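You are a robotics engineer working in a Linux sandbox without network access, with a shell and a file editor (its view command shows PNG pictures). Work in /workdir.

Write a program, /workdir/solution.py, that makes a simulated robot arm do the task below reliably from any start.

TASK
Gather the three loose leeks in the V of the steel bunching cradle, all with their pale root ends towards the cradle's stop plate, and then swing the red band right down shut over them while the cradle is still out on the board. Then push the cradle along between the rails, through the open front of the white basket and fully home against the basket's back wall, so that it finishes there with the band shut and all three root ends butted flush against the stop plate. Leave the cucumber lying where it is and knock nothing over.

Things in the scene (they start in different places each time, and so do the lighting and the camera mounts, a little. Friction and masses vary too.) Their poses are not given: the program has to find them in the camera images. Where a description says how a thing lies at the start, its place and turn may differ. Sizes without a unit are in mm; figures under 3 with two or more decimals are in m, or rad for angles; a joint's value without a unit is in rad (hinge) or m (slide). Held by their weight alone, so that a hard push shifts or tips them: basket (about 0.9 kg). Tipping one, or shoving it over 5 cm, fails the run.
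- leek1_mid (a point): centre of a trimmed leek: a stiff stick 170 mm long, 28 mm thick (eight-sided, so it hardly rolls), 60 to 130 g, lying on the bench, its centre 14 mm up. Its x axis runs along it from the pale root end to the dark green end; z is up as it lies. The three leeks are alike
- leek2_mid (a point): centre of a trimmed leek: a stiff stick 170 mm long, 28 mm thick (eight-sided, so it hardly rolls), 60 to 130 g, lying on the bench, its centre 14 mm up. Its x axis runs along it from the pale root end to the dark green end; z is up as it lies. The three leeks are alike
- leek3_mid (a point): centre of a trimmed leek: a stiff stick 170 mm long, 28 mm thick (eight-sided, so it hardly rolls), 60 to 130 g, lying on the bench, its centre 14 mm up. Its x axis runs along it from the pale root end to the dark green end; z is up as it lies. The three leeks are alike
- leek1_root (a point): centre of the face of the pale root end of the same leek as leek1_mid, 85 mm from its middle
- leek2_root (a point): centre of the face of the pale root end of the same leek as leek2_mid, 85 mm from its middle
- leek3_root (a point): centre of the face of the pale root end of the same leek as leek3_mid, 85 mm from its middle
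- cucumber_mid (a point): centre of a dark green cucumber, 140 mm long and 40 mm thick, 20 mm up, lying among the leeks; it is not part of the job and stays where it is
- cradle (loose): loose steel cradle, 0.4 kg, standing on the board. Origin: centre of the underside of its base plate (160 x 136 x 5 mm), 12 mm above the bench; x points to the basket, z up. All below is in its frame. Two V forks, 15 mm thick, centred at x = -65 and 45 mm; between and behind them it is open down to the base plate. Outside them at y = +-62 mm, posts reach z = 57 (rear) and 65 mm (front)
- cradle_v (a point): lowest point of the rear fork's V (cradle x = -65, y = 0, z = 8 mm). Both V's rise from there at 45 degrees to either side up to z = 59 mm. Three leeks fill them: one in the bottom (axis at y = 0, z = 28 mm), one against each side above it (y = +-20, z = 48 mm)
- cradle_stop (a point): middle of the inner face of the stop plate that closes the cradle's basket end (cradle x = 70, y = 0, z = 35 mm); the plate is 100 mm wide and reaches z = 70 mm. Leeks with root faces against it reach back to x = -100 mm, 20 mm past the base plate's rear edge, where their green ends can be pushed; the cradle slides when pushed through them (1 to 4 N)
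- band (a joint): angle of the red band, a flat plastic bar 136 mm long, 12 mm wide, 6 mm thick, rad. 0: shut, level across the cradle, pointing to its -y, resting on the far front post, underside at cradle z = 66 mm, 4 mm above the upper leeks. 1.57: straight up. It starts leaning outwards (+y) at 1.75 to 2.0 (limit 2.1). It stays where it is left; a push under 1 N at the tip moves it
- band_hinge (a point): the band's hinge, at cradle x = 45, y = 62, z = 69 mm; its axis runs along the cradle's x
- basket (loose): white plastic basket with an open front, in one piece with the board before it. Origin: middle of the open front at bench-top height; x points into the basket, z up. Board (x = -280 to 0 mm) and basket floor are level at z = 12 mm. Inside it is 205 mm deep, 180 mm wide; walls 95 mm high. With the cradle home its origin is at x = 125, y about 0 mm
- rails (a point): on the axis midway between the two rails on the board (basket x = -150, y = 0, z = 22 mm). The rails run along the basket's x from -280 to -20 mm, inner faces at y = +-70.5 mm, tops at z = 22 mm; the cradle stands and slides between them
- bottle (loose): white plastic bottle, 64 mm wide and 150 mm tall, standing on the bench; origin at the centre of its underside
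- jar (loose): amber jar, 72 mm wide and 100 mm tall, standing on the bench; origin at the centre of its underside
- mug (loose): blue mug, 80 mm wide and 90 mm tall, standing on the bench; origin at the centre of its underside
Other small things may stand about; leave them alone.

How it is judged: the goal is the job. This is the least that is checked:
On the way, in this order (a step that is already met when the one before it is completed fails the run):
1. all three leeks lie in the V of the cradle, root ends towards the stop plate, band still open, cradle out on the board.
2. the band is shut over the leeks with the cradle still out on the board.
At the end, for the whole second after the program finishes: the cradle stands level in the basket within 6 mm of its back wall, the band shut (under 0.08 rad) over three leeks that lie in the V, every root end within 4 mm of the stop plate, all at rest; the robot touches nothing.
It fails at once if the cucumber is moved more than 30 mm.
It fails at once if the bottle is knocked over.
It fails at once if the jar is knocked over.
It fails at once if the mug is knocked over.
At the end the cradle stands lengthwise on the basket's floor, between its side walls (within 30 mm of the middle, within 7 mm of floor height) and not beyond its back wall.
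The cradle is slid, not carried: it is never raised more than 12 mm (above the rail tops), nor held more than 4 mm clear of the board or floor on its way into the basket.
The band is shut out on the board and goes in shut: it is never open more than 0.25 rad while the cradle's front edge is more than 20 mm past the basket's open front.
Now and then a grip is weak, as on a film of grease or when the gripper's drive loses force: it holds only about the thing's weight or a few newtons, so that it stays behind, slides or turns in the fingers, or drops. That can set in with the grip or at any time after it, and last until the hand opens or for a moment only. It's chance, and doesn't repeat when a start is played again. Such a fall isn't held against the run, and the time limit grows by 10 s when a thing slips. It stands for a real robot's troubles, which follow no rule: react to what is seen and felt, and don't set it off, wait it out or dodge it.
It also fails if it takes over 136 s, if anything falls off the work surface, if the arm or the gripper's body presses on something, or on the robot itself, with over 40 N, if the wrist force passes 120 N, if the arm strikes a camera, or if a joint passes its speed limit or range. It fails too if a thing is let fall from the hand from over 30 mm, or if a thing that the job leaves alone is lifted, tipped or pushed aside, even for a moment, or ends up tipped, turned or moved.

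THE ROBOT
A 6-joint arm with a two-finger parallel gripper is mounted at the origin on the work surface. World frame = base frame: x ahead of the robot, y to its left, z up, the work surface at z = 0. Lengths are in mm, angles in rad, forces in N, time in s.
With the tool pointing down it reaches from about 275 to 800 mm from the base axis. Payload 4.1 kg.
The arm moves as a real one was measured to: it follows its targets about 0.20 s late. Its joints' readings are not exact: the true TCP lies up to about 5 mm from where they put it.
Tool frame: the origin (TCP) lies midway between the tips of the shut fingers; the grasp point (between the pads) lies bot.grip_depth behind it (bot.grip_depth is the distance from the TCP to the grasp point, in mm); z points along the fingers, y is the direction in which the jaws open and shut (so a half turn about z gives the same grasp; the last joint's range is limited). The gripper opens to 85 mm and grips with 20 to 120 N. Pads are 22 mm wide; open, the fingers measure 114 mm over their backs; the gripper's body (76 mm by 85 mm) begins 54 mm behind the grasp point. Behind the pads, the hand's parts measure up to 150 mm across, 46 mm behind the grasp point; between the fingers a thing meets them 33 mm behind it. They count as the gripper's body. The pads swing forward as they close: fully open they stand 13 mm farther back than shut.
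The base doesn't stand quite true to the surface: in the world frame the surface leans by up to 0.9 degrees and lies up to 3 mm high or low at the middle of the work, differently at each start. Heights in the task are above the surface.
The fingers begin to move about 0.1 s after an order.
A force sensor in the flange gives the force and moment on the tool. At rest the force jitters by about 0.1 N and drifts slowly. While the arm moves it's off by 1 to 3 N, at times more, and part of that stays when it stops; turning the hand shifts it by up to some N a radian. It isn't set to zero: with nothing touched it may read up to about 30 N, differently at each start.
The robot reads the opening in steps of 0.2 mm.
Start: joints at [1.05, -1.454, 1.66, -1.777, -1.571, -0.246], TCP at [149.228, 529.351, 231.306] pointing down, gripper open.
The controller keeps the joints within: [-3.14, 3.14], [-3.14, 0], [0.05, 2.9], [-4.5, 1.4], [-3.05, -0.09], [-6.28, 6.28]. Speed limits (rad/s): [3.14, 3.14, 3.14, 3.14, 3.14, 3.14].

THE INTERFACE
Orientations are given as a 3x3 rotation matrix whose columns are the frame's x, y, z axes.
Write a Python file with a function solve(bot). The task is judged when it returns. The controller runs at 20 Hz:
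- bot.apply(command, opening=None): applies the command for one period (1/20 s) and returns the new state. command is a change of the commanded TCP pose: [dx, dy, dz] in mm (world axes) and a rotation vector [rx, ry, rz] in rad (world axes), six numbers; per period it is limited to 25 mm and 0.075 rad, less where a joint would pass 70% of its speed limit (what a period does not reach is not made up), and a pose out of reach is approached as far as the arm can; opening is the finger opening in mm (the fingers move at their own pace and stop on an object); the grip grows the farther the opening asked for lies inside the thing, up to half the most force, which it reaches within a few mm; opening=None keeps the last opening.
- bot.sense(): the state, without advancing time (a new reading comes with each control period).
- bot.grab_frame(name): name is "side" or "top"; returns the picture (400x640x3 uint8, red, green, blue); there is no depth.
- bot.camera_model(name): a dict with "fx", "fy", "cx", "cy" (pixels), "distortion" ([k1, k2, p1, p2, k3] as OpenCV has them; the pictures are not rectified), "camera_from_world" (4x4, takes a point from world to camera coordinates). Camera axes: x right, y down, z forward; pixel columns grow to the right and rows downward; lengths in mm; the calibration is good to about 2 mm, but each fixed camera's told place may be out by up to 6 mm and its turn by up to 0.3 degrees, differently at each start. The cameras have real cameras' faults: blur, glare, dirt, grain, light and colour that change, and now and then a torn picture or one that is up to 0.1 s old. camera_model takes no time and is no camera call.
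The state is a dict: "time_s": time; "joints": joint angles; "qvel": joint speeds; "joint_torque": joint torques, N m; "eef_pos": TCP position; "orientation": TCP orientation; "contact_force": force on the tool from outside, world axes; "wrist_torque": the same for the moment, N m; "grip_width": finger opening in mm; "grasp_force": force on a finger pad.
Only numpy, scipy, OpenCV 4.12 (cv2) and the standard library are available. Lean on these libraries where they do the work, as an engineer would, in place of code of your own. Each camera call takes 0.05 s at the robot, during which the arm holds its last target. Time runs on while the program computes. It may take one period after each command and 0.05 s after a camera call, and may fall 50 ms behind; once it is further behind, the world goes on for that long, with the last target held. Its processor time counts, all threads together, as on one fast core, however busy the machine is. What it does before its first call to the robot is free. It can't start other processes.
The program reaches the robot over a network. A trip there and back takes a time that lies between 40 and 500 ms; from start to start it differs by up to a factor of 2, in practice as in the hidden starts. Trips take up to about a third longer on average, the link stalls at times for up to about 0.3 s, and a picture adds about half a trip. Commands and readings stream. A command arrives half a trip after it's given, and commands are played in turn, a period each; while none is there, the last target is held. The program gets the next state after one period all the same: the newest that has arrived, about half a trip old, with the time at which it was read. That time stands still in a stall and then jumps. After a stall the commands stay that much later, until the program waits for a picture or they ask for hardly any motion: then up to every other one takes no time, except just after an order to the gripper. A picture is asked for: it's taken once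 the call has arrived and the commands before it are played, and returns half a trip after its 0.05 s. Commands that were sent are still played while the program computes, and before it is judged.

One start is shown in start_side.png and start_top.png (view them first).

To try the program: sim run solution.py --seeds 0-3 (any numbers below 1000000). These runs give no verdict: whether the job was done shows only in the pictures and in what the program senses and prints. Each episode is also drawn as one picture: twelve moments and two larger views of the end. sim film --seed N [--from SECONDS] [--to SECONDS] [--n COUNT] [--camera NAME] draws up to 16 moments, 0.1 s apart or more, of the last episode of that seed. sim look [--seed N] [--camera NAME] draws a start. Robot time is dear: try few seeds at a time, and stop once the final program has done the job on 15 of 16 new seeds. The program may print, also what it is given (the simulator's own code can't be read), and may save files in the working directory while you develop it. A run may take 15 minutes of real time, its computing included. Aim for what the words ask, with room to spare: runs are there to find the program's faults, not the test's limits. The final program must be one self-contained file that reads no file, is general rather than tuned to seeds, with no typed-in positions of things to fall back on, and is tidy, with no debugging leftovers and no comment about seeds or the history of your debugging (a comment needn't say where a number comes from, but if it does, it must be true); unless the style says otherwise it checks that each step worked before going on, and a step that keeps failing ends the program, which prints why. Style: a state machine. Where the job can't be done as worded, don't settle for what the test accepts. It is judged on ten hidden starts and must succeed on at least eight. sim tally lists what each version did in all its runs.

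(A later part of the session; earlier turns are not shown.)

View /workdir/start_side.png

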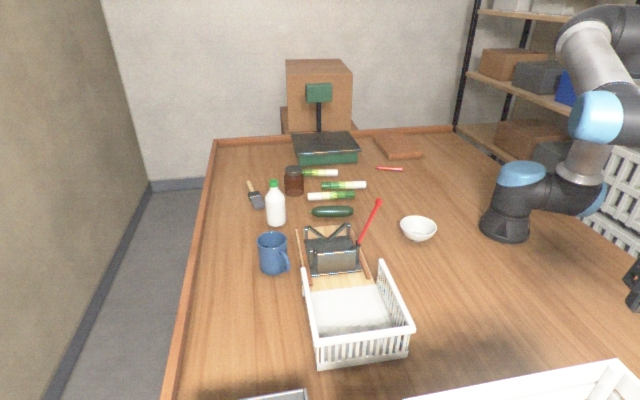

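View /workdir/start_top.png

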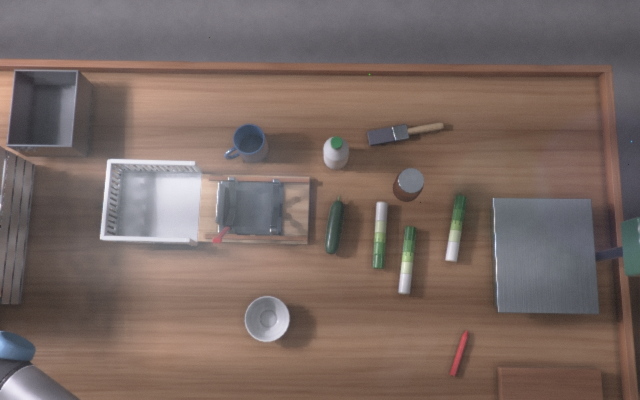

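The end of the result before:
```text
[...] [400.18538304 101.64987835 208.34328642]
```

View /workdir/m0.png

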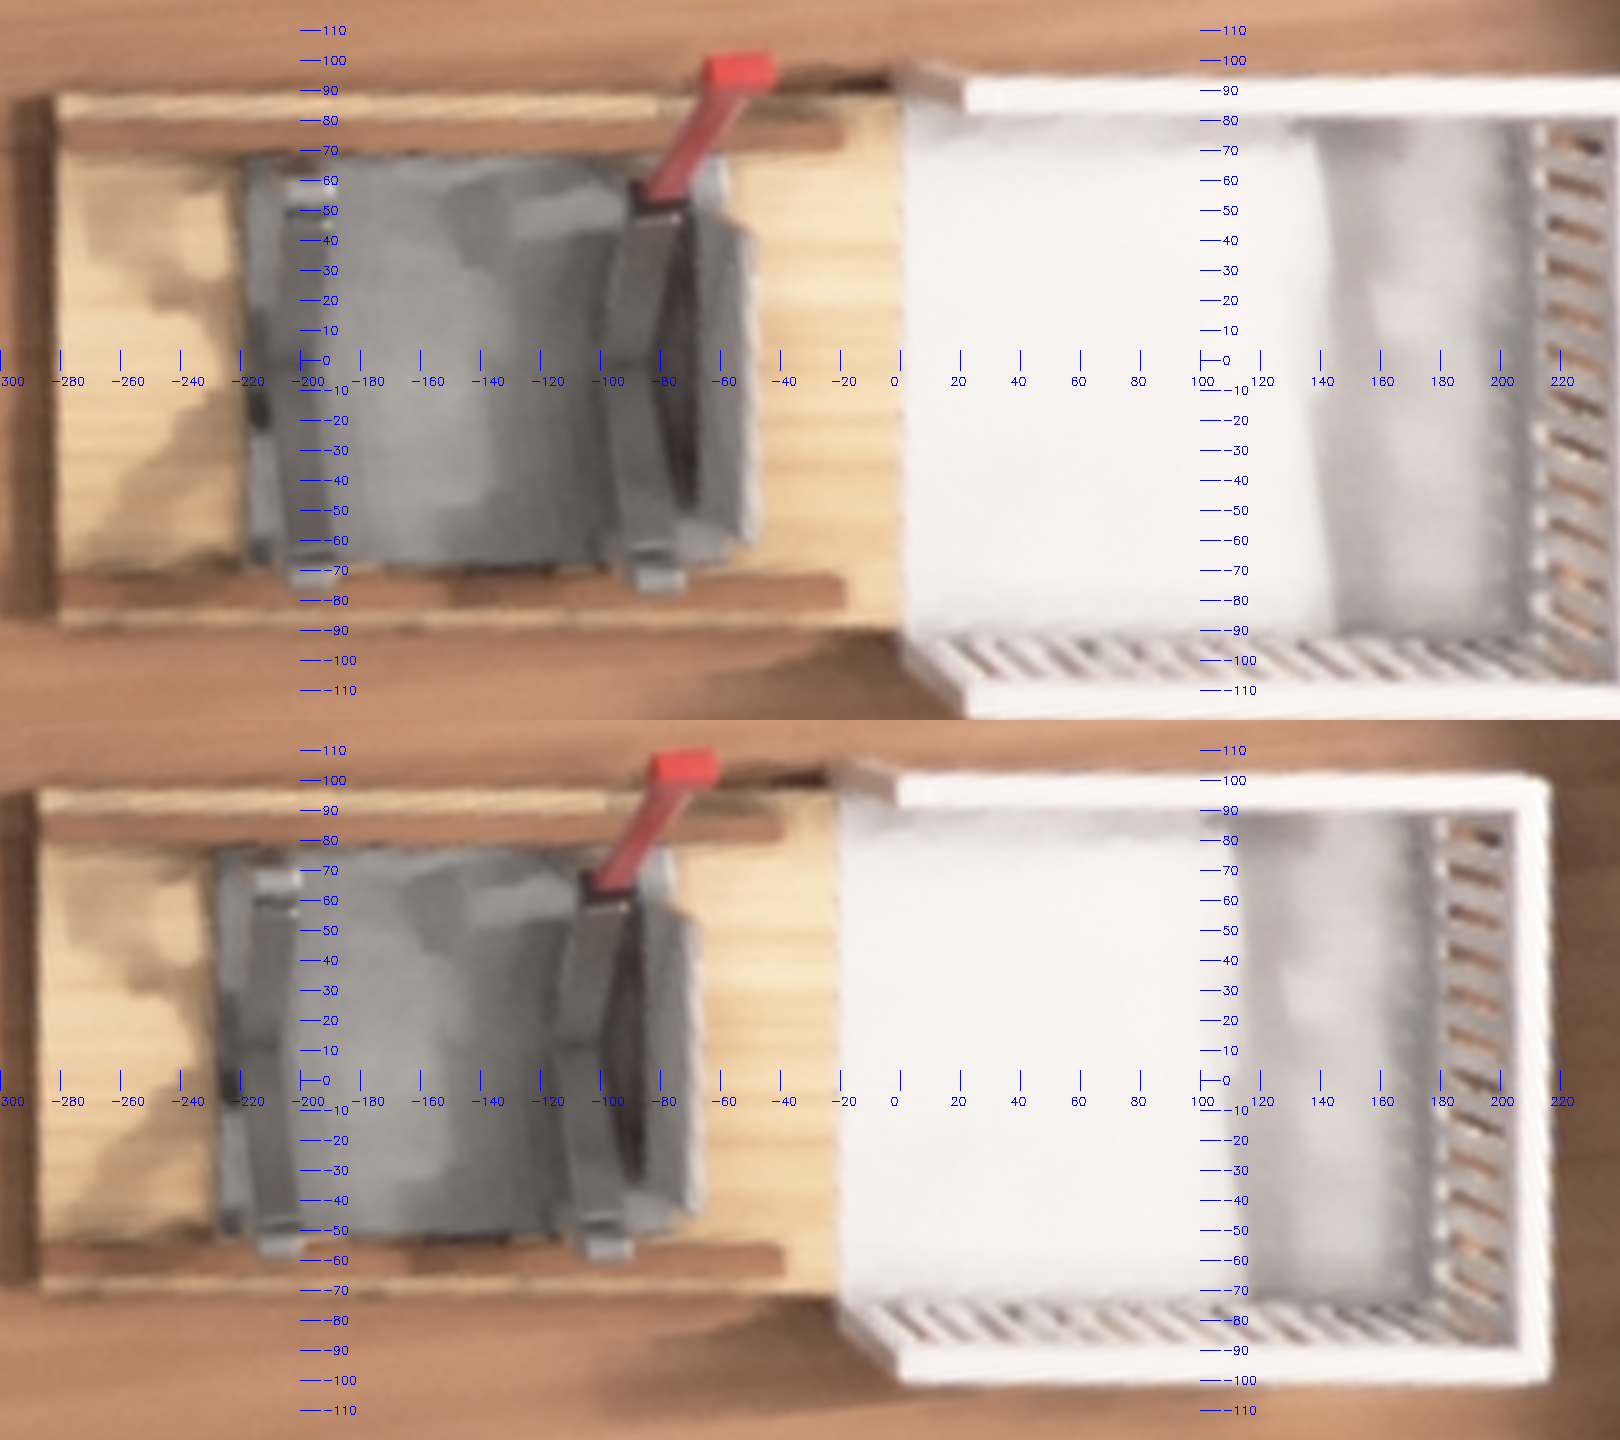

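```bash
cd /workdir; python3 -c "
import pickle,numpy as np,cv2
for i in range(24):
  d=pickle.load(open(f'data/s{i}.pkl','rb'))
  o=[]
  for c in('top','side'):
    a,b=[x.astype(np.float32) for x in d[c]]
    e=np.abs(cv2.GaussianBlur(a-b*a.mean()/b.mean(),(0,0),1.5)).mean((1,2))
    o+=[a.mean().round(),b.mean().round(),(a-b).std().round(1),e.max().round(1),np.median(e).round(1),'|']
  print(i,*o)
log,pics,cam=pickle.load(open('data/ex.pkl','rb'))
for P,s,o in log[70:125]: print(round(s['time_s'],2),o,s['grip_width'],end='; ')
"
```

```text
0 110.0 138.0 7.6 5.1 1.5 | 143.0 143.0 0.8 0.2 0.1 |
1 120.0 104.0 4.6 1.8 0.6 | 110.0 116.0 2.9 3.9 2.0 |
2 118.0 130.0 3.9 3.5 1.2 | 145.0 144.0 1.3 0.7 0.4 |
3 139.0 139.0 1.9 0.4 0.3 | 197.0 196.0 2.0 1.5 1.0 |
4 96.0 112.0 6.7 3.5 1.5 | 148.0 148.0 0.9 0.7 0.4 |
5 108.0 108.0 2.4 2.0 1.2 | 129.0 129.0 6.2 6.5 3.9 |
6 94.0 109.0 6.7 3.3 1.6 | 169.0 169.0 2.7 3.4 2.4 |
7 166.0 168.0 6.9 2.9 2.1 | 98.0 98.0 0.9 0.2 0.2 |
8 142.0 112.0 8.4 6.9 3.0 | 165.0 165.0 4.7 7.5 4.3 |
9 93.0 81.0 6.1 6.1 3.7 | 143.0 144.0 1.0 0.6 0.3 |
10 129.0 129.0 2.2 0.7 0.4 | 141.0 137.0 19.4 29.3 18.8 |
11 121.0 121.0 2.3 0.6 0.5 | 145.0 146.0 6.3 9.6 5.9 |
12 179.0 197.0 33.7 52.0 30.8 | 184.0 173.0 33.6 51.7 32.6 |
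13 104.0 111.0 4.8 2.0 1.2 | 131.0 131.0 0.9 0.6 0.4 |
14 116.0 132.0 16.1 22.0 13.6 | 190.0 190.0 2.4 2.8 1.6 |
15 114.0 114.0 2.2 0.7 0.4 | 131.0 128.0 2.0 3.1 1.7 |
16 104.0 116.0 6.3 7.6 4.7 | 149.0 149.0 5.5 2.6 1.9 |
17 95.0 144.0 13.9 5.5 1.7 | 161.0 161.0 1.5 0.7 0.4 |
18 160.0 165.0 2.4 1.9 0.9 | 190.0 184.0 2.4 3.4 1.8 |
19 109.0 119.0 31.8 48.2 28.5 | 136.0 134.0 1.0 0.9 0.2 |
20 87.0 101.0 4.4 1.4 0.5 | 149.0 149.0 0.8 0.2 0.1 |
21 112.0 112.0 2.2 1.1 0.7 | 154.0 153.0 5.9 3.3 2.0 |
22 117.0 117.0 5.1 7.0 4.5 | 163.0 157.0 2.4 2.7 1.7 |
23 106.0 106.0 2.1 0.4 0.3 | 129.0 130.0 2.2 2.8 1.7 |
5.68 28 44.03; 5.73 28 44.03; 5.78 28 44.03; 5.82 28 44.03; 5.87 28 44.03; 5.92 28 40.515; 5.98 28 32.004999999999995; 6.03 28 28.119999999999997; 6.66 None 27.935; 6.72 0 27.935; 6.77 0 27.935; 6.82 0 27.935; 6.88 0 27.935; 6.92 0 27.935; 6.97 0 27.935; 7.02 0 27.935; 7.07 0 27.935; 7.12 0 27.935; 7.17 0 22.015; 7.22 0 15.91; 7.27 0 8.51; 7.92 None 0.0; 7.97 None 0.0; 8.0 None 0.0; 8.05 None 0.0; 8.12 None 0.0; 8.17 None 0.0; 8.21 None 0.0; 8.26 None 0.0; 8.28 None 0.0; 8.36 None 0.0; 8.42 None 0.0; 8.47 None 0.0; 8.48 None 0.0; 8.56 None 0.0; 8.61 None 0.0; 8.66 None 0.0; 8.68 None 0.0; 8.75 None 0.0; 8.8 None 0.0; 8.85 None 0.0; 8.91 None 0.0; 8.96 None 0.0; 8.99 None 0.0; 9.04 None 0.0; 9.12 None 0.0; 9.17 None 0.0; 9.22 None 0.0; 9.25 None 0.0; 9.28 None 0.0; 9.36 None 0.0; 9.41 None 0.0; 9.45 None 0.0; 9.45 None 0.0; 9.55 None 0.0;
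```

```bash
cd /workdir; python3 -c "
import pickle,numpy as np,cv2
im=[]
for i,c in((12,'top'),(12,'side'),(19,'top'),(10,'side')):
  d=pickle.load(open(f'data/s{i}.pkl','rb')); im.append(np.hstack(d[c])[...,::-1])
cv2.imwrite('m0.png',np.vstack(im))"
```

View /workdir/m0.png

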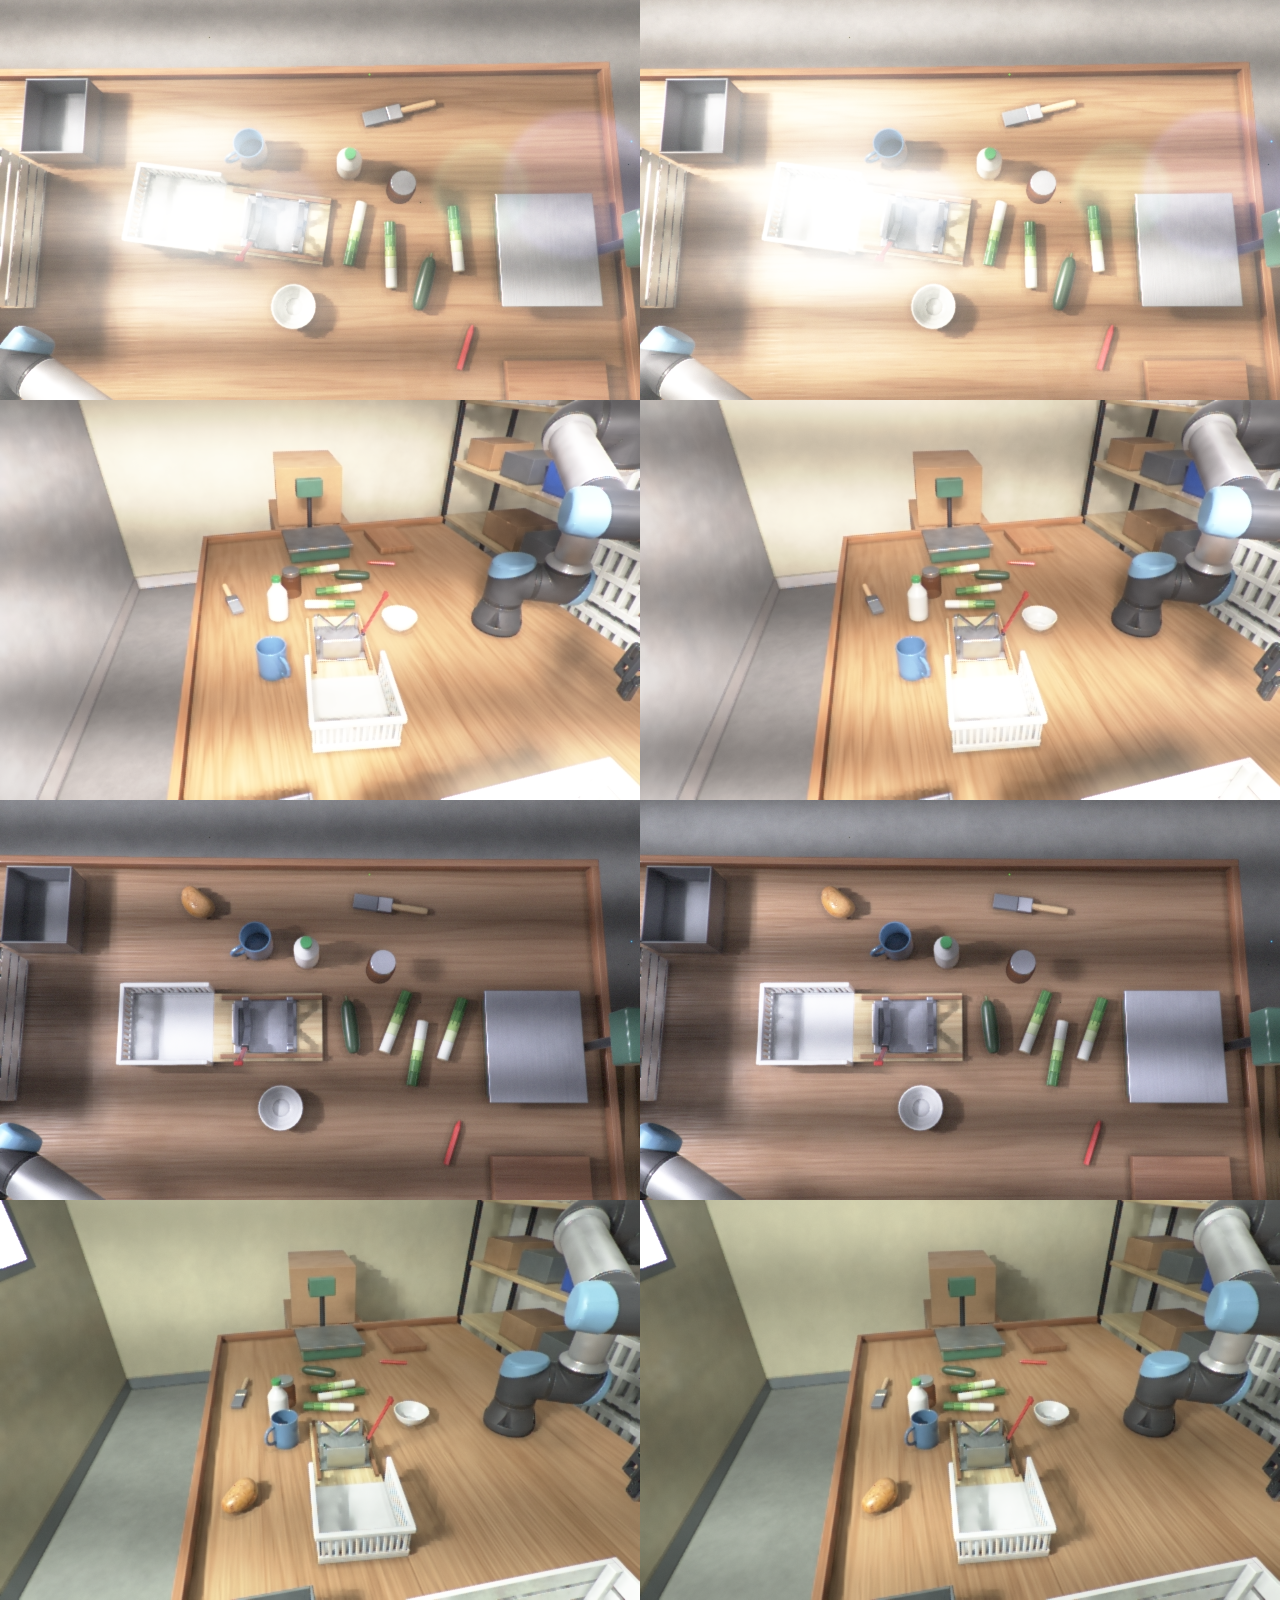

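```bash
cd /workdir; cat > part_vision.py <<'E'
"""Bunch three leeks in the cradle, shut the band and push the cradle home into the basket.

Lengths are in mm and angles in rad. Poses are 4x4 matrices in the bench frame: the robot's
base frame, raised and leaned so that the bench top is z = 0. The job is the state machine
in class Job, at the end of the file.
"""
from dataclasses import dataclass

import cv2
import numpy as np
from scipy.optimize import least_squares, minimize
from scipy.spatial.transform import Rotation

cv2.setNumThreads(1)

# ------------------------------------------------------------------ sizes of things

LEEK_HALF, LEEK_RADIUS = 85.0, 14.0
CUCUMBER_HALF, CUCUMBER_RADIUS = 70.0, 20.0
FLOOR_Z = 12.0                        # board and basket floor above the bench
HOME_X = 125.0                        # cradle origin in the basket frame when home
SEATED_X = -15.0                      # cradle x of the middle of a leek butted against the stop
SLOTS = {"bottom": (0.0, 28.0), "far": (-20.0, 48.0), "near": (20.0, 48.0)}   # cradle y, z
HINGE = np.array([45.0, 62.0, 69.0])
BAND_LENGTH = 136.0
REACH = (275.0, 800.0)
UP = np.array([0.0, 0.0, 1.0])

# A leek's colour bands, root first: where each ends along the leek, and its colour.
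LEEK_BANDS = ((-37, (224, 218, 208)), (-7, (219, 219, 179)), (19, (180, 197, 126)),
              (49, (119, 153, 97)), (85, (102, 131, 90)))
WOOD, BOARD, STEEL, WHITE = (165, 122, 98), (235, 205, 160), (130, 130, 130), (235, 232, 230)

# Colour features, as weights of red, green and blue.
RED, GREEN, BLUE = np.eye(3)
COOL = BLUE - RED                     # steel and white plastic against wood
GREENNESS = GREEN - (RED + BLUE) / 2  # about zero for everything but the vegetables
REDNESS = RED + BLUE - 2 * GREEN

# Outline edges: feature (higher inside), ends (x, y), outward normal, lower and upper z.
BASKET_EDGES = [(BLUE, (217, -95), (217, 95), (1, 0), 85, 95),
                (BLUE, (211, -90), (211, 90), (1, 0), 0, 0),
                (BLUE, (0, -70), (0, 70), (-1, 0), 12, 12),
                (GREEN, (-280, -68), (-280, 68), (-1, 0), 12, 12)]
CRADLE_EDGES = [(COOL, (74, -45), (74, 45), (1, 0), 70, 70),
                (COOL, (80, -65), (80, 65), (1, 0), 0, 5)]
for _s in (-1, 1):
    BASKET_EDGES += [(BLUE, (5, 102 * _s), (210, 102 * _s), (0, _s), 85, 95),
                     (GREEN, (-275, 90 * _s), (-10, 90 * _s), (0, _s), 12, 12),
                     (-GREEN, (-275, 80.5 * _s), (-25, 80.5 * _s), (0, _s), 12, 22)]
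    CRADLE_EDGES += [(COOL, (-80, 36 * _s), (-80, 66 * _s), (-1, 0), 0, 5),
                     (COOL, (-55, 68 * _s), (30, 68 * _s), (0, _s), 5, 5)]


class Failure(Exception):
    """The job cannot go on; the message says why."""


# ------------------------------------------------------------------ geometry

def pose(position, rotation=np.eye(3)):
    matrix = np.eye(4)
    matrix[:3, :3], matrix[:3, 3] = rotation, position
    return matrix


def flat_pose(x, y, yaw, z=0.0):
    c, s = np.cos(yaw), np.sin(yaw)
    return pose((x, y, z), [[c, -s, 0], [s, c, 0], [0, 0, 1]])


def yaw_of(frame):
    return np.arctan2(frame[1, 0], frame[0, 0])


def out_of(frame, points):
    return np.asarray(points, float) @ frame[:3, :3].T + frame[:3, 3]


def into(frame, points):
    return (np.asarray(points, float) - frame[:3, 3]) @ frame[:3, :3]


def unit(vector):
    return vector / np.linalg.norm(vector)


def turn(rotation_vector):
    return Rotation.from_rotvec(rotation_vector).as_matrix()


def grid(xs, ys, zs):
    return np.stack(np.meshgrid(xs, ys, zs, indexing="ij"), -1).reshape(-1, 3).astype(float)


def maximise(score, start, steps):
    """Local maximum of score near start; steps are the first trial steps. Returns (x, score)."""
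    start, steps = np.asarray(start, float), np.asarray(steps, float)
    simplex = np.vstack([np.zeros(len(steps)), np.eye(len(steps))])
    best = minimize(lambda u: -score(start + u * steps), simplex[0], method="Nelder-Mead",
                    options={"initial_simplex": simplex, "xatol": 0.04, "fatol": np.inf})
    return start + best.x * steps, -best.fun


def correlation(samples, template):
    """Normalised correlation of (..., points, channels) samples with a template."""
    samples = samples - samples.mean(-2, keepdims=True)
    template = template - template.mean(0)
    energy = (samples ** 2).sum((-2, -1)) * (template ** 2).sum()
    return (samples * template).sum((-2, -1)) / np.sqrt(energy + 1e-9)


# ------------------------------------------------------------------ cameras

class Camera:
    def __init__(self, model):
        self.focal = np.array([model["fx"], model["fy"]])
        self.centre = np.array([model["cx"], model["cy"]])
        self.distortion = np.array(model["distortion"], float)
        self.frame = np.linalg.inv(model["camera_from_world"])

    @property
    def position(self):
        return self.frame[:3, 3]

    def project(self, points, frame=None):
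        # Written out because cv2.projectPoints also computes Jacobians, which is slow.
        p = into(self.frame if frame is None else frame, points)
        x, y = p[..., 0] / p[..., 2], p[..., 1] / p[..., 2]
        k1, k2, p1, p2, k3 = self.distortion
        r2 = x * x + y * y
        radial = 1 + r2 * (k1 + r2 * (k2 + r2 * k3))
        bent = np.stack([x * radial + 2 * p1 * x * y + p2 * (r2 + 2 * x * x),
                         y * radial + 2 * p2 * x * y + p1 * (r2 + 2 * y * y)], -1)
        return bent * self.focal + self.centre

    def at_height(self, point, z):
        """The point at height z that is seen in the same pixel as the given point."""
        ray = point - self.position
        return self.position + ray * (z - self.position[2]) / ray[2]

    def calibrate(self, sightings):
        """Correct the told pose from (point, pixel) pairs, within the errors it may have."""
        spread = np.array([3.0] * 3 + [0.0025] * 3)

        def corrected(x):
            return self.frame @ pose(x[:3] * spread[:3], turn(x[3:] * spread[3:]))

        def residuals(x):
            misses = [self.project(point, corrected(x)) - pixel for point, pixel in sightings]
            return np.concatenate([np.ravel(misses) / 0.3, x])

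        self.frame = corrected(least_squares(residuals, np.zeros(6)).x)


class View:
    """A picture together with the camera that took it."""

    def __init__(self, camera, pictures):
        self.camera = camera
        self.image = cv2.GaussianBlur(np.mean(pictures, 0, dtype=np.float32), (0, 0), 0.6)

    def colours(self, points):
        pixels = self.camera.project(points).astype(np.float32)
        rows = pixels.reshape(-1, pixels.shape[-2], 2)
        found = cv2.remap(self.image, rows, None, cv2.INTER_LINEAR,
                          borderMode=cv2.BORDER_REPLICATE)
        return found.reshape(*pixels.shape[:-1], 3)

    def plan(self, step, z):
        """The bench ahead of the robot as seen from straight above: (points, colours)."""
        xs, ys = np.arange(150, 900, step), np.arange(-750, 750, step)
        points = grid(xs, ys, [z]).reshape(len(xs), len(ys), 3)
        return points, self.colours(points)


def high_pass(image, sigma):
    return image - cv2.GaussianBlur(image, (0, 0), sigma)


# ------------------------------------------------------------------ basket, cradle and band

class Outline:
    """Pairs of points astride a thing's edges; their contrast peaks at the thing's pose."""

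    def __init__(self, edges, view, frame, gap=2.5):
        self.view = view
        eye = into(frame, view.camera.position)
        points, weights = [], []
        for feature, start, end, normal, low, high in edges:
            line = np.linspace(start, end, int(np.hypot(*np.subtract(end, start)) / 5) + 2)
            z = low if np.dot(eye[:2] - start, normal) > 0 else high
            for side in (-1, 1):
                points += [(*p, z) for p in line + side * gap * np.array(normal)]
                weights += [-side * feature] * len(line)
        self.points, self.weights = np.array(points), np.array(weights)

    def contrast(self, frame):
        colours = self.view.colours(out_of(frame, self.points))
        return 2 * (colours * self.weights).sum() / len(self.points)


def search_basket(top):
    """Rough pose of the basket, by matching a drawing of it at every turn."""
    step, half = 8.0, 38
    features = np.column_stack([COOL, GREEN / 2]).astype(np.float32)
    points, colours = top.plan(step, FLOOR_Z)
    picture = high_pass(colours @ features, 5)
    span = np.arange(-half, half + 1) * step
    x, y = np.meshgrid(span, span, indexing="ij")
    drawing = np.full((*x.shape, 3), WOOD, np.float32)
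    drawing[(x > -280) & (x < 0) & (abs(y) < 90)] = BOARD
    drawing[(x > -220) & (x < -60) & (abs(y) < 68)] = STEEL
    drawing[(x >= 0) & (x < 235) & (abs(y) < 104)] = WHITE
    drawing = high_pass(drawing @ features, 5)
    picture = cv2.copyMakeBorder(picture, *[half] * 4, cv2.BORDER_CONSTANT)
    found = []
    for degrees in range(0, 360, 5):
        warp = cv2.getRotationMatrix2D((half, half), degrees, 1)
        scores = cv2.matchTemplate(picture, cv2.warpAffine(drawing, warp, x.shape), cv2.TM_CCORR)
        _, score, _, (column, row) = cv2.minMaxLoc(scores)
        found.append((score, *points[row, column, :2], np.radians(degrees)))
    return flat_pose(*max(found)[1:])


def fit_basket(views, guess, gaps=(2.5,), free_height=False):
    """Basket pose near the guess, and the contrast of its outline."""
    x = np.array([*guess[:2, 3], yaw_of(guess), 0.0])[:4 if free_height else 3]
    for gap in gaps:
        outlines = [Outline(BASKET_EDGES, view, guess, gap) for view in views]
        x, contrast = maximise(lambda x: sum(o.contrast(flat_pose(*x)) for o in outlines),
                               x, gap * np.array([1, 1, 0.005, 1])[:len(x)])
    return flat_pose(*x), contrast / len(views)


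def fit_cradle(views, basket):
    """Pose of the cradle standing between the rails, and the contrast of its outline."""
    def placed(x):
        return basket @ flat_pose(*x, FLOOR_Z)

    def score(x):
        play = max(0.0, abs(x[1]) + 80 * abs(x[2]) - 3.0)
        return sum(o.contrast(placed(x)) for o in outlines) - 5 * play

    outlines = [Outline(CRADLE_EDGES, view, placed((-140, 0, 0))) for view in views]
    start = max(((x, 0, 0) for x in np.arange(-230, -50, 2.0)), key=score)
    x, contrast = maximise(score, start, (2, 1, 0.01))
    return placed(x), contrast / len(views)


def band_direction(angle):
    return np.array([0.0, -np.cos(angle), np.sin(angle)])


def band_contrast(views, cradle, angle):
    """How much redder the pictures are along the band, at this angle, than just beside it."""
    line = out_of(cradle, HINGE + np.outer(np.linspace(20, 130, 30), band_direction(angle)))
    total = 0.0
    for view in views:
        aside = unit(np.cross(line[-1] - line[0], line[0] - view.camera.position))
        redness = view.colours(np.array([line + t * aside for t in (-10, -2, 2, 10)])) @ REDNESS
        total += redness.mean(1) @ (-0.5, 0.5, 0.5, -0.5)
    return total / len(views)


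def fit_band(views, cradle):
    angles = np.arange(-0.06, 2.15, 0.02)
    scores = [band_contrast(views, cradle, angle) for angle in angles]
    return angles[np.argmax(scores)], max(scores)


# ------------------------------------------------------------------ leeks and cucumber

STICK_FEATURES = np.column_stack([GREENNESS, BLUE / 3]).astype(np.float32)


@dataclass
class Stick:
    """A leek (axis from root to green end) or the cucumber."""
    centre: np.ndarray
    axis: np.ndarray
    score: float = 0.0

    def along(self, distances):
        return self.centre + np.multiply.outer(distances, self.axis)


class StickPattern:
    """The look of a stick and of the bench just around it, as features on a grid."""

    def __init__(self, bands, radius):
        self.half, self.radius = bands[-1][0], radius
        along, across = np.arange(-self.half - 10, self.half + 11), np.arange(-radius - 6, radius + 7)
        drawing = np.full((len(along), len(across), 3), WOOD, np.float32)
        for end, colour in reversed(bands):
            drawing[np.ix_((along >= -self.half) & (along <= end), abs(across) <= radius)] = colour
        features = cv2.GaussianBlur(drawing, (0, 0), 2.5) @ STICK_FEATURES
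        self.features = features[::5, ::4].reshape(-1, 2)
        self.along, self.across = grid(along[::5], across[::4], [0]).T[:2]

    def score(self, view, centre, axis):
        """Correlation for one pose, or for stacks of centres and axes."""
        aside = np.cross(axis, centre - view.camera.position)
        aside /= np.linalg.norm(aside, axis=-1, keepdims=True)
        points = (centre[..., None, :] + self.along[:, None] * axis[..., None, :]
                  + self.across[:, None] * aside[..., None, :])
        return correlation(view.colours(points) @ STICK_FEATURES, self.features)

    def search(self, view, spot, offsets):
        """The best level pose with the spot about at one of the offsets along the stick."""
        yaws, shifts, _ = grid(np.radians(np.arange(0, 360, 10)), offsets, [0]).T
        axes = np.column_stack([np.cos(yaws), np.sin(yaws), 0 * yaws])
        centres = spot - shifts[:, None] * axes
        scores = self.score(view, centres, axes)
        best = scores.argmax()
        return Stick(centres[best], axes[best], scores[best])

    def refine(self, view, stick):
        """Fit place and turn, keeping height and slope."""
        def moved(x):
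            return stick.centre + (x[0], x[1], 0), flat_pose(0, 0, x[2])[:3, :3] @ stick.axis

        x, score = maximise(lambda x: self.score(view, *moved(x)), (0, 0, 0), (3, 3, 0.05))
        return Stick(*moved(x), score)


LEEK = StickPattern(LEEK_BANDS, LEEK_RADIUS)
CUCUMBER = StickPattern(((CUCUMBER_HALF, (55, 85, 58)),), CUCUMBER_RADIUS - 2)


def green_spots(top):
    """The greenest places within reach, greenest first."""
    points, colours = top.plan(5.0, LEEK_RADIUS)
    green = high_pass(cv2.GaussianBlur(colours @ GREENNESS, (0, 0), 1.5), 8)
    radius = np.hypot(points[..., 0], points[..., 1])
    peaks = (green == cv2.dilate(green, np.ones((7, 7)))) & (radius > REACH[0]) & (radius < REACH[1])
    return points[peaks][np.argsort(-green[peaks])[:14]]


def distance_to(stick, half, point):
    nearest = stick.along(np.clip((point - stick.centre) @ stick.axis, -half, half))
    return np.linalg.norm((point - nearest)[:2])


def find_leeks(top, spots):
    """Everything that looks like a leek, taken to lie on the bench, best first."""
    rough = sorted((LEEK.search(top, spot, (0, 15, 30, 45, 60)) for spot in spots),
                   key=lambda stick: -stick.score)
    leeks = []

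    def is_new(stick):
        return all(distance_to(leek, 40, stick.centre) > 16 or leek.axis @ stick.axis < 0.95
                   for leek in leeks)

    for stick in rough:
        if stick.score > 0.45 and is_new(stick):
            stick = LEEK.refine(top, stick)
            if stick.score > 0.6 and is_new(stick):
                leeks.append(stick)
    return sorted(leeks, key=lambda stick: -stick.score)


def find_cucumber(top, spots, leeks):
    free = [top.camera.at_height(spot, CUCUMBER_RADIUS) for spot in spots
            if all(distance_to(leek, LEEK_HALF, spot) > 20 for leek in leeks)]
    rough = [CUCUMBER.search(top, spot, (0, 15, 30, 45)) for spot in free]
    if not rough:
        return None
    cucumber = CUCUMBER.refine(top, max(rough, key=lambda stick: stick.score))
    return cucumber if cucumber.score > 0.6 else None


def leek_height(top, side, leek):
    """Height of a level leek's axis from the two views, and how well the side view agrees."""
    def score(x):
        return LEEK.score(side, top.camera.at_height(leek.centre, x[0]) + x[1] * leek.axis, leek.axis)

    start = max(((leek.centre[2] + dz, 0) for dz in range(-14, 15, 2)), key=score)
    x, agreement = maximise(score, start, (2, 2))
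    return x[0], agreement
E
cat > t1.py <<'E'
import pickle,time,sys
from part_vision import *
np.set_printoptions(precision=1,suppress=True,linewidth=170)
out=[]
for i in range(24):
    d=pickle.load(open(f'data/s{i}.pkl','rb')); t=[time.process_time()]
    top,side=[View(Camera(d['cam'][n]),d[n][1:]) for n in('top','side')]
    g=search_basket(top); t.append(time.process_time())
    b,c=fit_basket([top],g,(10,5,2.5)); t.append(time.process_time())
    b2,c2=fit_basket([side],b,(5,2.5))
    cr,cc=fit_cradle([top],b); cr2,cc2=fit_cradle([side],b2); a=fit_band([top],cr); a2=fit_band([side],cr2);t.append(time.process_time())
    sp=green_spots(top); L=find_leeks(top,sp); cu=find_cucumber(top,sp,L); t.append(time.process_time())
    rel=lambda A,B:np.r_[into(A,B[:3,3])[:2],np.degrees(yaw_of(np.linalg.inv(A)@B))]
    print(i,rel(np.eye(4),b),rel(b,g),rel(b,b2),np.r_[c,c2],'cr',rel(b,cr),rel(b2,cr2),np.r_[cc,cc2],'band %.2f %d %.2f %d'%(*a,*a2))
    print('     ',[round(float(l.score),2) for l in L],cu and round(cu.score,2),[(round(float(z),1),round(float(s),2)) for z,s in(leek_height(top,side,l) for l in L)],np.diff(t).round(2).tolist())
    im=cv2.resize(top.image[...,::-1].astype(np.uint8),None,fx=2,fy=2)
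    def ln(P,c): cv2.polylines(im,[np.round((top.camera.project(P)+.5)*2*16-8).astype(np.int32)],True,c,1,cv2.LINE_AA,4)
    for E,F in((BASKET_EDGES,b),(CRADLE_EDGES,cr)):
        for e in E: ln(out_of(F,[(*e[1],e[5]),(*e[2],e[5])]),(255,0,0))
    for l in L: ln(l.along(np.array([-85,60.])),(0,0,255))
    if cu: ln(cu.along(np.array([-70,70.])),(255,0,255))
    out.append(im[280:620,160:1000])
for k in range(2): cv2.imwrite(f'm{k}.png',np.vstack([np.hstack(out[12*k+i:12*k+i+2]) for i in range(0,12,2)]))
E
python3 t1.py
```

View /workdir/m1.png

```text
0 [517.3 176.4  81.4] [18.7 -5.9 -1.4] [-8.2  7.3  0.5] [44.2 41.1] cr [-116.7    1.1    0.2] [-113.6    1.5    0.9] [24.8 16.8] band 1.92 44 1.88 81
      [0.94, 0.91, 0.89] None [(13.9, 0.91), (12.5, 0.9), (15.8, 0.92)] [0.19, 0.02, 0.05, 0.21]
1 [492.6 215.4  97.3] [  9.3 -10.7  -2.3] [-16.7  -6.2   0.4] [32.2 29.8] cr [-134.1   -1.9    0.7] [-129.1    1.8    0.1] [26.5 14.5] band 1.88 76 1.84 90
      [0.96, 0.95, 0.92, 0.69, 0.67] None [(23.9, 0.91), (23.6, 0.89), (22.4, 0.81), (22.5, 0.46), (21.3, 0.46)] [0.2, 0.02, 0.04, 0.19]
2 [549.4 144.   91.6] [ 1.7 -8.7 -1.6] [ 5.7  1.3 -0.2] [39.8 34.1] cr [-141.5    0.9    0.8] [-145.6   -0.8    0.1] [29.6 16.4] band 1.96 54 1.98 79
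      [0.94, 0.94, 0.94, 0.63] None [(11.7, 0.81), (16.4, 0.79), (13.3, 0.95), (16.1, 0.48)] [0.18, 0.01, 0.04, 0.19]
3 [514.9 130.2  85.6] [  0.7 -11.1  -0.6] [-5.  -0.   0.9] [34.7 26.3] cr [-145.    -1.2    0.7] [-147.7    0.1   -0.3] [27.5 12.2] band 1.78 57 1.78 69
      [0.94, 0.94, 0.92, 0.63, 0.61] None [(10.0, 0.85), (8.7, 0.81), (10.0, 0.84), (20.7, 0.72), (15.6, 0.58)] [0.19, 0.02, 0.04, 0.17]
4 [498.3 152.2  82.9] [ 11.2 -10.4  -2.9] [ 0.6 -0.4  0.4] [53.4 42.6] cr [-123.7    0.4    0.5] [-123.8    0.8   -1.6] [29.  15.9] band 1.86 45 1.84 70
      [0.94, 0.94, 0.91, 0.62] None [(3.1, 0.87), (5.5, 0.91), (5.5, 0.92), (14.8, 0.58)] [0.18, 0.02, 0.04, 0.17]
5 [587.3  73.4  82.5] [ 9.9 -9.5 -2.5] [ 2.  -5.5  0.5] [33.8 31.2] cr [-121.5   -0.5    0.8] [-125.    -0.4   -0.3] [29.8 14.1] band 1.96 45 1.96 67
      [0.93, 0.93, 0.92, 0.76] None [(14.7, 0.78), (14.3, 0.85), (16.4, 0.94), (23.4, 0.58)] [0.18, 0.01, 0.04, 0.21]
6 [577.9 179.6  87.8] [ 14.8 -11.6  -2.8] [ 3.  -2.7  0.1] [34.6 40.9] cr [-108.    -1.    -0.1] [-110.3    0.7   -0.3] [22.6 15.2] band 1.94 41 1.92 60
      [0.96, 0.94, 0.94, 0.7] None [(15.8, 0.47), (16.8, 0.84), (17.2, 0.91), (21.7, 0.61)] [0.18, 0.02, 0.04, 0.15]
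7 [521.9 171.3  94.2] [14.3 -5.2  0.8] [ 5.4 -0.7 -0.2] [31.1 18.7] cr [-119.3   -0.8    1.1] [-114.8    0.9    1.4] [24.  10.4] band 1.76 56 1.72 45
      [0.94, 0.93, 0.91, 0.61] None [(7.6, 0.89), (7.5, 0.88), (7.0, 0.95), (15.7, 0.53)] [0.18, 0.01, 0.04, 0.17]
8 [521.6 189.3  85.5] [13.  -3.4 -0.5] [-3.7 -0.3  0.3] [50.5 37.6] cr [-137.     0.7    0.1] [-137.6    0.8   -0.5] [25.1 13.9] band 2.00 53 1.96 77
      [0.96, 0.95, 0.94, 0.71] None [(13.0, 0.91), (14.7, 0.93), (13.5, 0.85), (20.3, 0.72)] [0.18, 0.02, 0.04, 0.16]
9 [514.8 149.9  94.7] [11.8 -4.2  0.3] [-3.4  6.1  0.4] [35.9 33.9] cr [-110.9   -0.3    0.9] [-115.    -0.4   -0.3] [24.  14.7] band 1.78 40 1.78 70
      [0.93, 0.93, 0.93, 0.71, 0.65] None [(22.6, 0.92), (21.3, 0.92), (22.9, 0.93), (28.5, 0.57), (33.1, 0.5)] [0.18, 0.01, 0.04, 0.2]
10 [575.2 173.3  89. ] [ 4.7  1.2 -4. ] [-4.8  5.8 -1.6] [16.7 23.6] cr [-131.     1.3    0.9] [-133.2    3.     0. ] [12.2  5.6] band 2.06 57 2.08 58
      [0.96, 0.96, 0.93] None [(25.1, 0.9), (22.1, 0.87), (21.2, 0.94)] [0.19, 0.01, 0.04, 0.2]
11 [581.8 176.6  83.5] [10.2 -7.  -3.5] [1.2 2.3 0.5] [46.8 37.6] cr [-127.7   -1.     0.9] [-127.2   -1.     1.2] [31.4 15.6] band 1.86 45 1.84 57
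      [0.94, 0.94, 0.92, 0.65] None [(11.0, 0.84), (11.9, 0.78), (12.0, 0.9), (16.5, 0.49)] [0.19, 0.01, 0.04, 0.18]
12 [ 597.1 -268.9   -1.2] [ 0.9 -1.1  1.2] [ 6.4  9.7 -1.1] [4.1 0.7] cr [-158.3    2.    -0.5] [-98.   -0.    0.6] [6.4 4.5] band 1.50 5 2.06 1
      [0.9, 0.89, 0.85] None [(18.1, 0.91), (16.4, 0.94), (14.6, 0.92)] [0.19, 0.02, 0.04, 0.19]
13 [553.1 205.7  85.7] [  5.2 -12.5  -0.7] [11.6  8.9  0.2] [32.1 30.7] cr [-144.8   -0.3    0.1] [-167.3    1.2    0. ] [17.8 14.8] band 1.98 56 1.96 90
      [0.93, 0.93, 0.92, 0.73] None [(22.1, 0.67), (22.1, 0.93), (22.4, 0.93), (22.0, 0.49)] [0.19, 0.02, 0.04, 0.18]
14 [569.  158.8  96.4] [  9.7 -14.2  -1.4] [-5.2 -8.  -0.6] [31.9 28.1] cr [-120.1   -0.5    1.5] [-125.4   -0.     0.2] [24.2 15.8] band 1.88 65 1.92 83
      [0.93, 0.91, 0.91] None [(20.1, 0.87), (18.1, 0.87), (19.1, 0.87)] [0.19, 0.02, 0.04, 0.18]
15 [588.2 148.6  82.2] [12.4  8.  -2.2] [ -4.7 -11.9   0.8] [16.8  8.2] cr [-124.8    2.2    0.5] [-43.1   2.5   0.4] [9.  8.2] band 2.08 22 1.86 36
      [0.94, 0.94, 0.92, 0.66] None [(10.4, 0.76), (11.1, 0.92), (13.6, 0.83), (15.3, 0.64)] [0.19, 0.02, 0.04, 0.16]
16 [524.3 176.9  88.9] [ 8.7 22.5 -3.9] [ 7.9  8.2 -1. ] [17.7  3.5] cr [-138.6    2.4    0.3] [-165.5    2.9   -0.1] [10.2  6.1] band 1.20 2 2.12 23
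      [0.95, 0.95, 0.94, 0.8] None [(21.5, 0.89), (24.2, 0.93), (26.2, 0.9), (22.9, 0.55)] [0.19, 0.02, 0.04, 0.18]
17 [590.4 141.   91.7] [13.1  0.1 -6.7] [-1.7  6.1 -4.3] [17.6 36.3] cr [-119.6   -0.1    1.5] [-126.2   -0.2    0.7] [12.4 16.2] band 1.90 18 1.76 85
      [0.95, 0.95, 0.94, 0.62] None [(22.4, 0.89), (21.2, 0.85), (22.5, 0.85), (19.5, 0.4)] [0.19, 0.02, 0.04, 0.18]
18 [516.4 199.   82.7] [20.  -7.1 -2.7] [1.1 1.  0.2] [41.6 26.1] cr [-109.6   -0.4    0.4] [-110.9    0.5    0.3] [30.1 13.1] band 1.90 81 1.90 71
      [0.93, 0.91, 0.89] None [(9.2, 0.8), (10.9, 0.88), (10.6, 0.76)] [0.19, 0.02, 0.04, 0.19]
19 [501.3 114.1  90.6] [ 7.9 -0.8 -0.6] [ 4.6 -8.3 -0.6] [44.6 29. ] cr [-130.3   -1.     0.9] [-133.6   -0.4    0.6] [32.8 14.7] band 1.94 47 1.96 71
      [0.93, 0.93, 0.91] None [(15.9, 0.93), (18.8, 0.89), (16.7, 0.87)] [0.19, 0.01, 0.04, 0.2]
20 [586.3 162.6  82.6] [  8.8 -10.7  -2.6] [-10.7  -3.4   0.2] [38.2 38.8] cr [-135.     0.3    0.4] [-136.6    0.7    1.6] [23.2 17.1] band 1.86 34 1.86 62
      [0.95, 0.95, 0.94, 0.63] 0.68 [(16.4, 0.92), (18.5, 0.93), (19.6, 0.89), (10.5, 0.3)] [0.2, 0.02, 0.04, 0.22]
21 [504.8 132.9  82.7] [13.7 -3.5 -2.7] [-6.4  9.1 -0. ] [39.8 35.6] cr [-121.3    1.    -0.2] [-126.4    0.3   -1.7] [30.1 13.3] band 2.00 54 2.00 63
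      [0.96, 0.95, 0.95, 0.65] None [(21.1, 0.91), (20.3, 0.9), (19.1, 0.87), (26.8, 0.33)] [0.21, 0.02, 0.04, 0.21]
22 [541.5 144.1  92.6] [ 9.5 -9.  -2.6] [2.  1.2 0.3] [34.8 27.6] cr [-127.6   -0.1   -0.4] [-129.2    0.2   -0. ] [20.6 13.2] band 1.78 34 1.76 40
      [0.95, 0.95, 0.94, 0.69, 0.63] None [(16.7, 0.86), (17.1, 0.77), (14.2, 0.88), (17.4, 0.54), (13.4, 0.66)] [0.19, 0.01, 0.04, 0.19]
23 [605.  184.8  83.3] [10.2 -7.8 -3.3] [0.5 3.  0.3] [40.1 42.5] cr [-120.9    1.1   -0.2] [-121.8    2.7   -0.2] [23.7 16.4] band 1.96 33 1.92 51
      [0.97, 0.96, 0.95, 0.71] None [(22.0, 0.74), (19.9, 0.84), (17.9, 0.85), (20.8, 0.54)] [0.19, 0.02, 0.04, 0.18]
```

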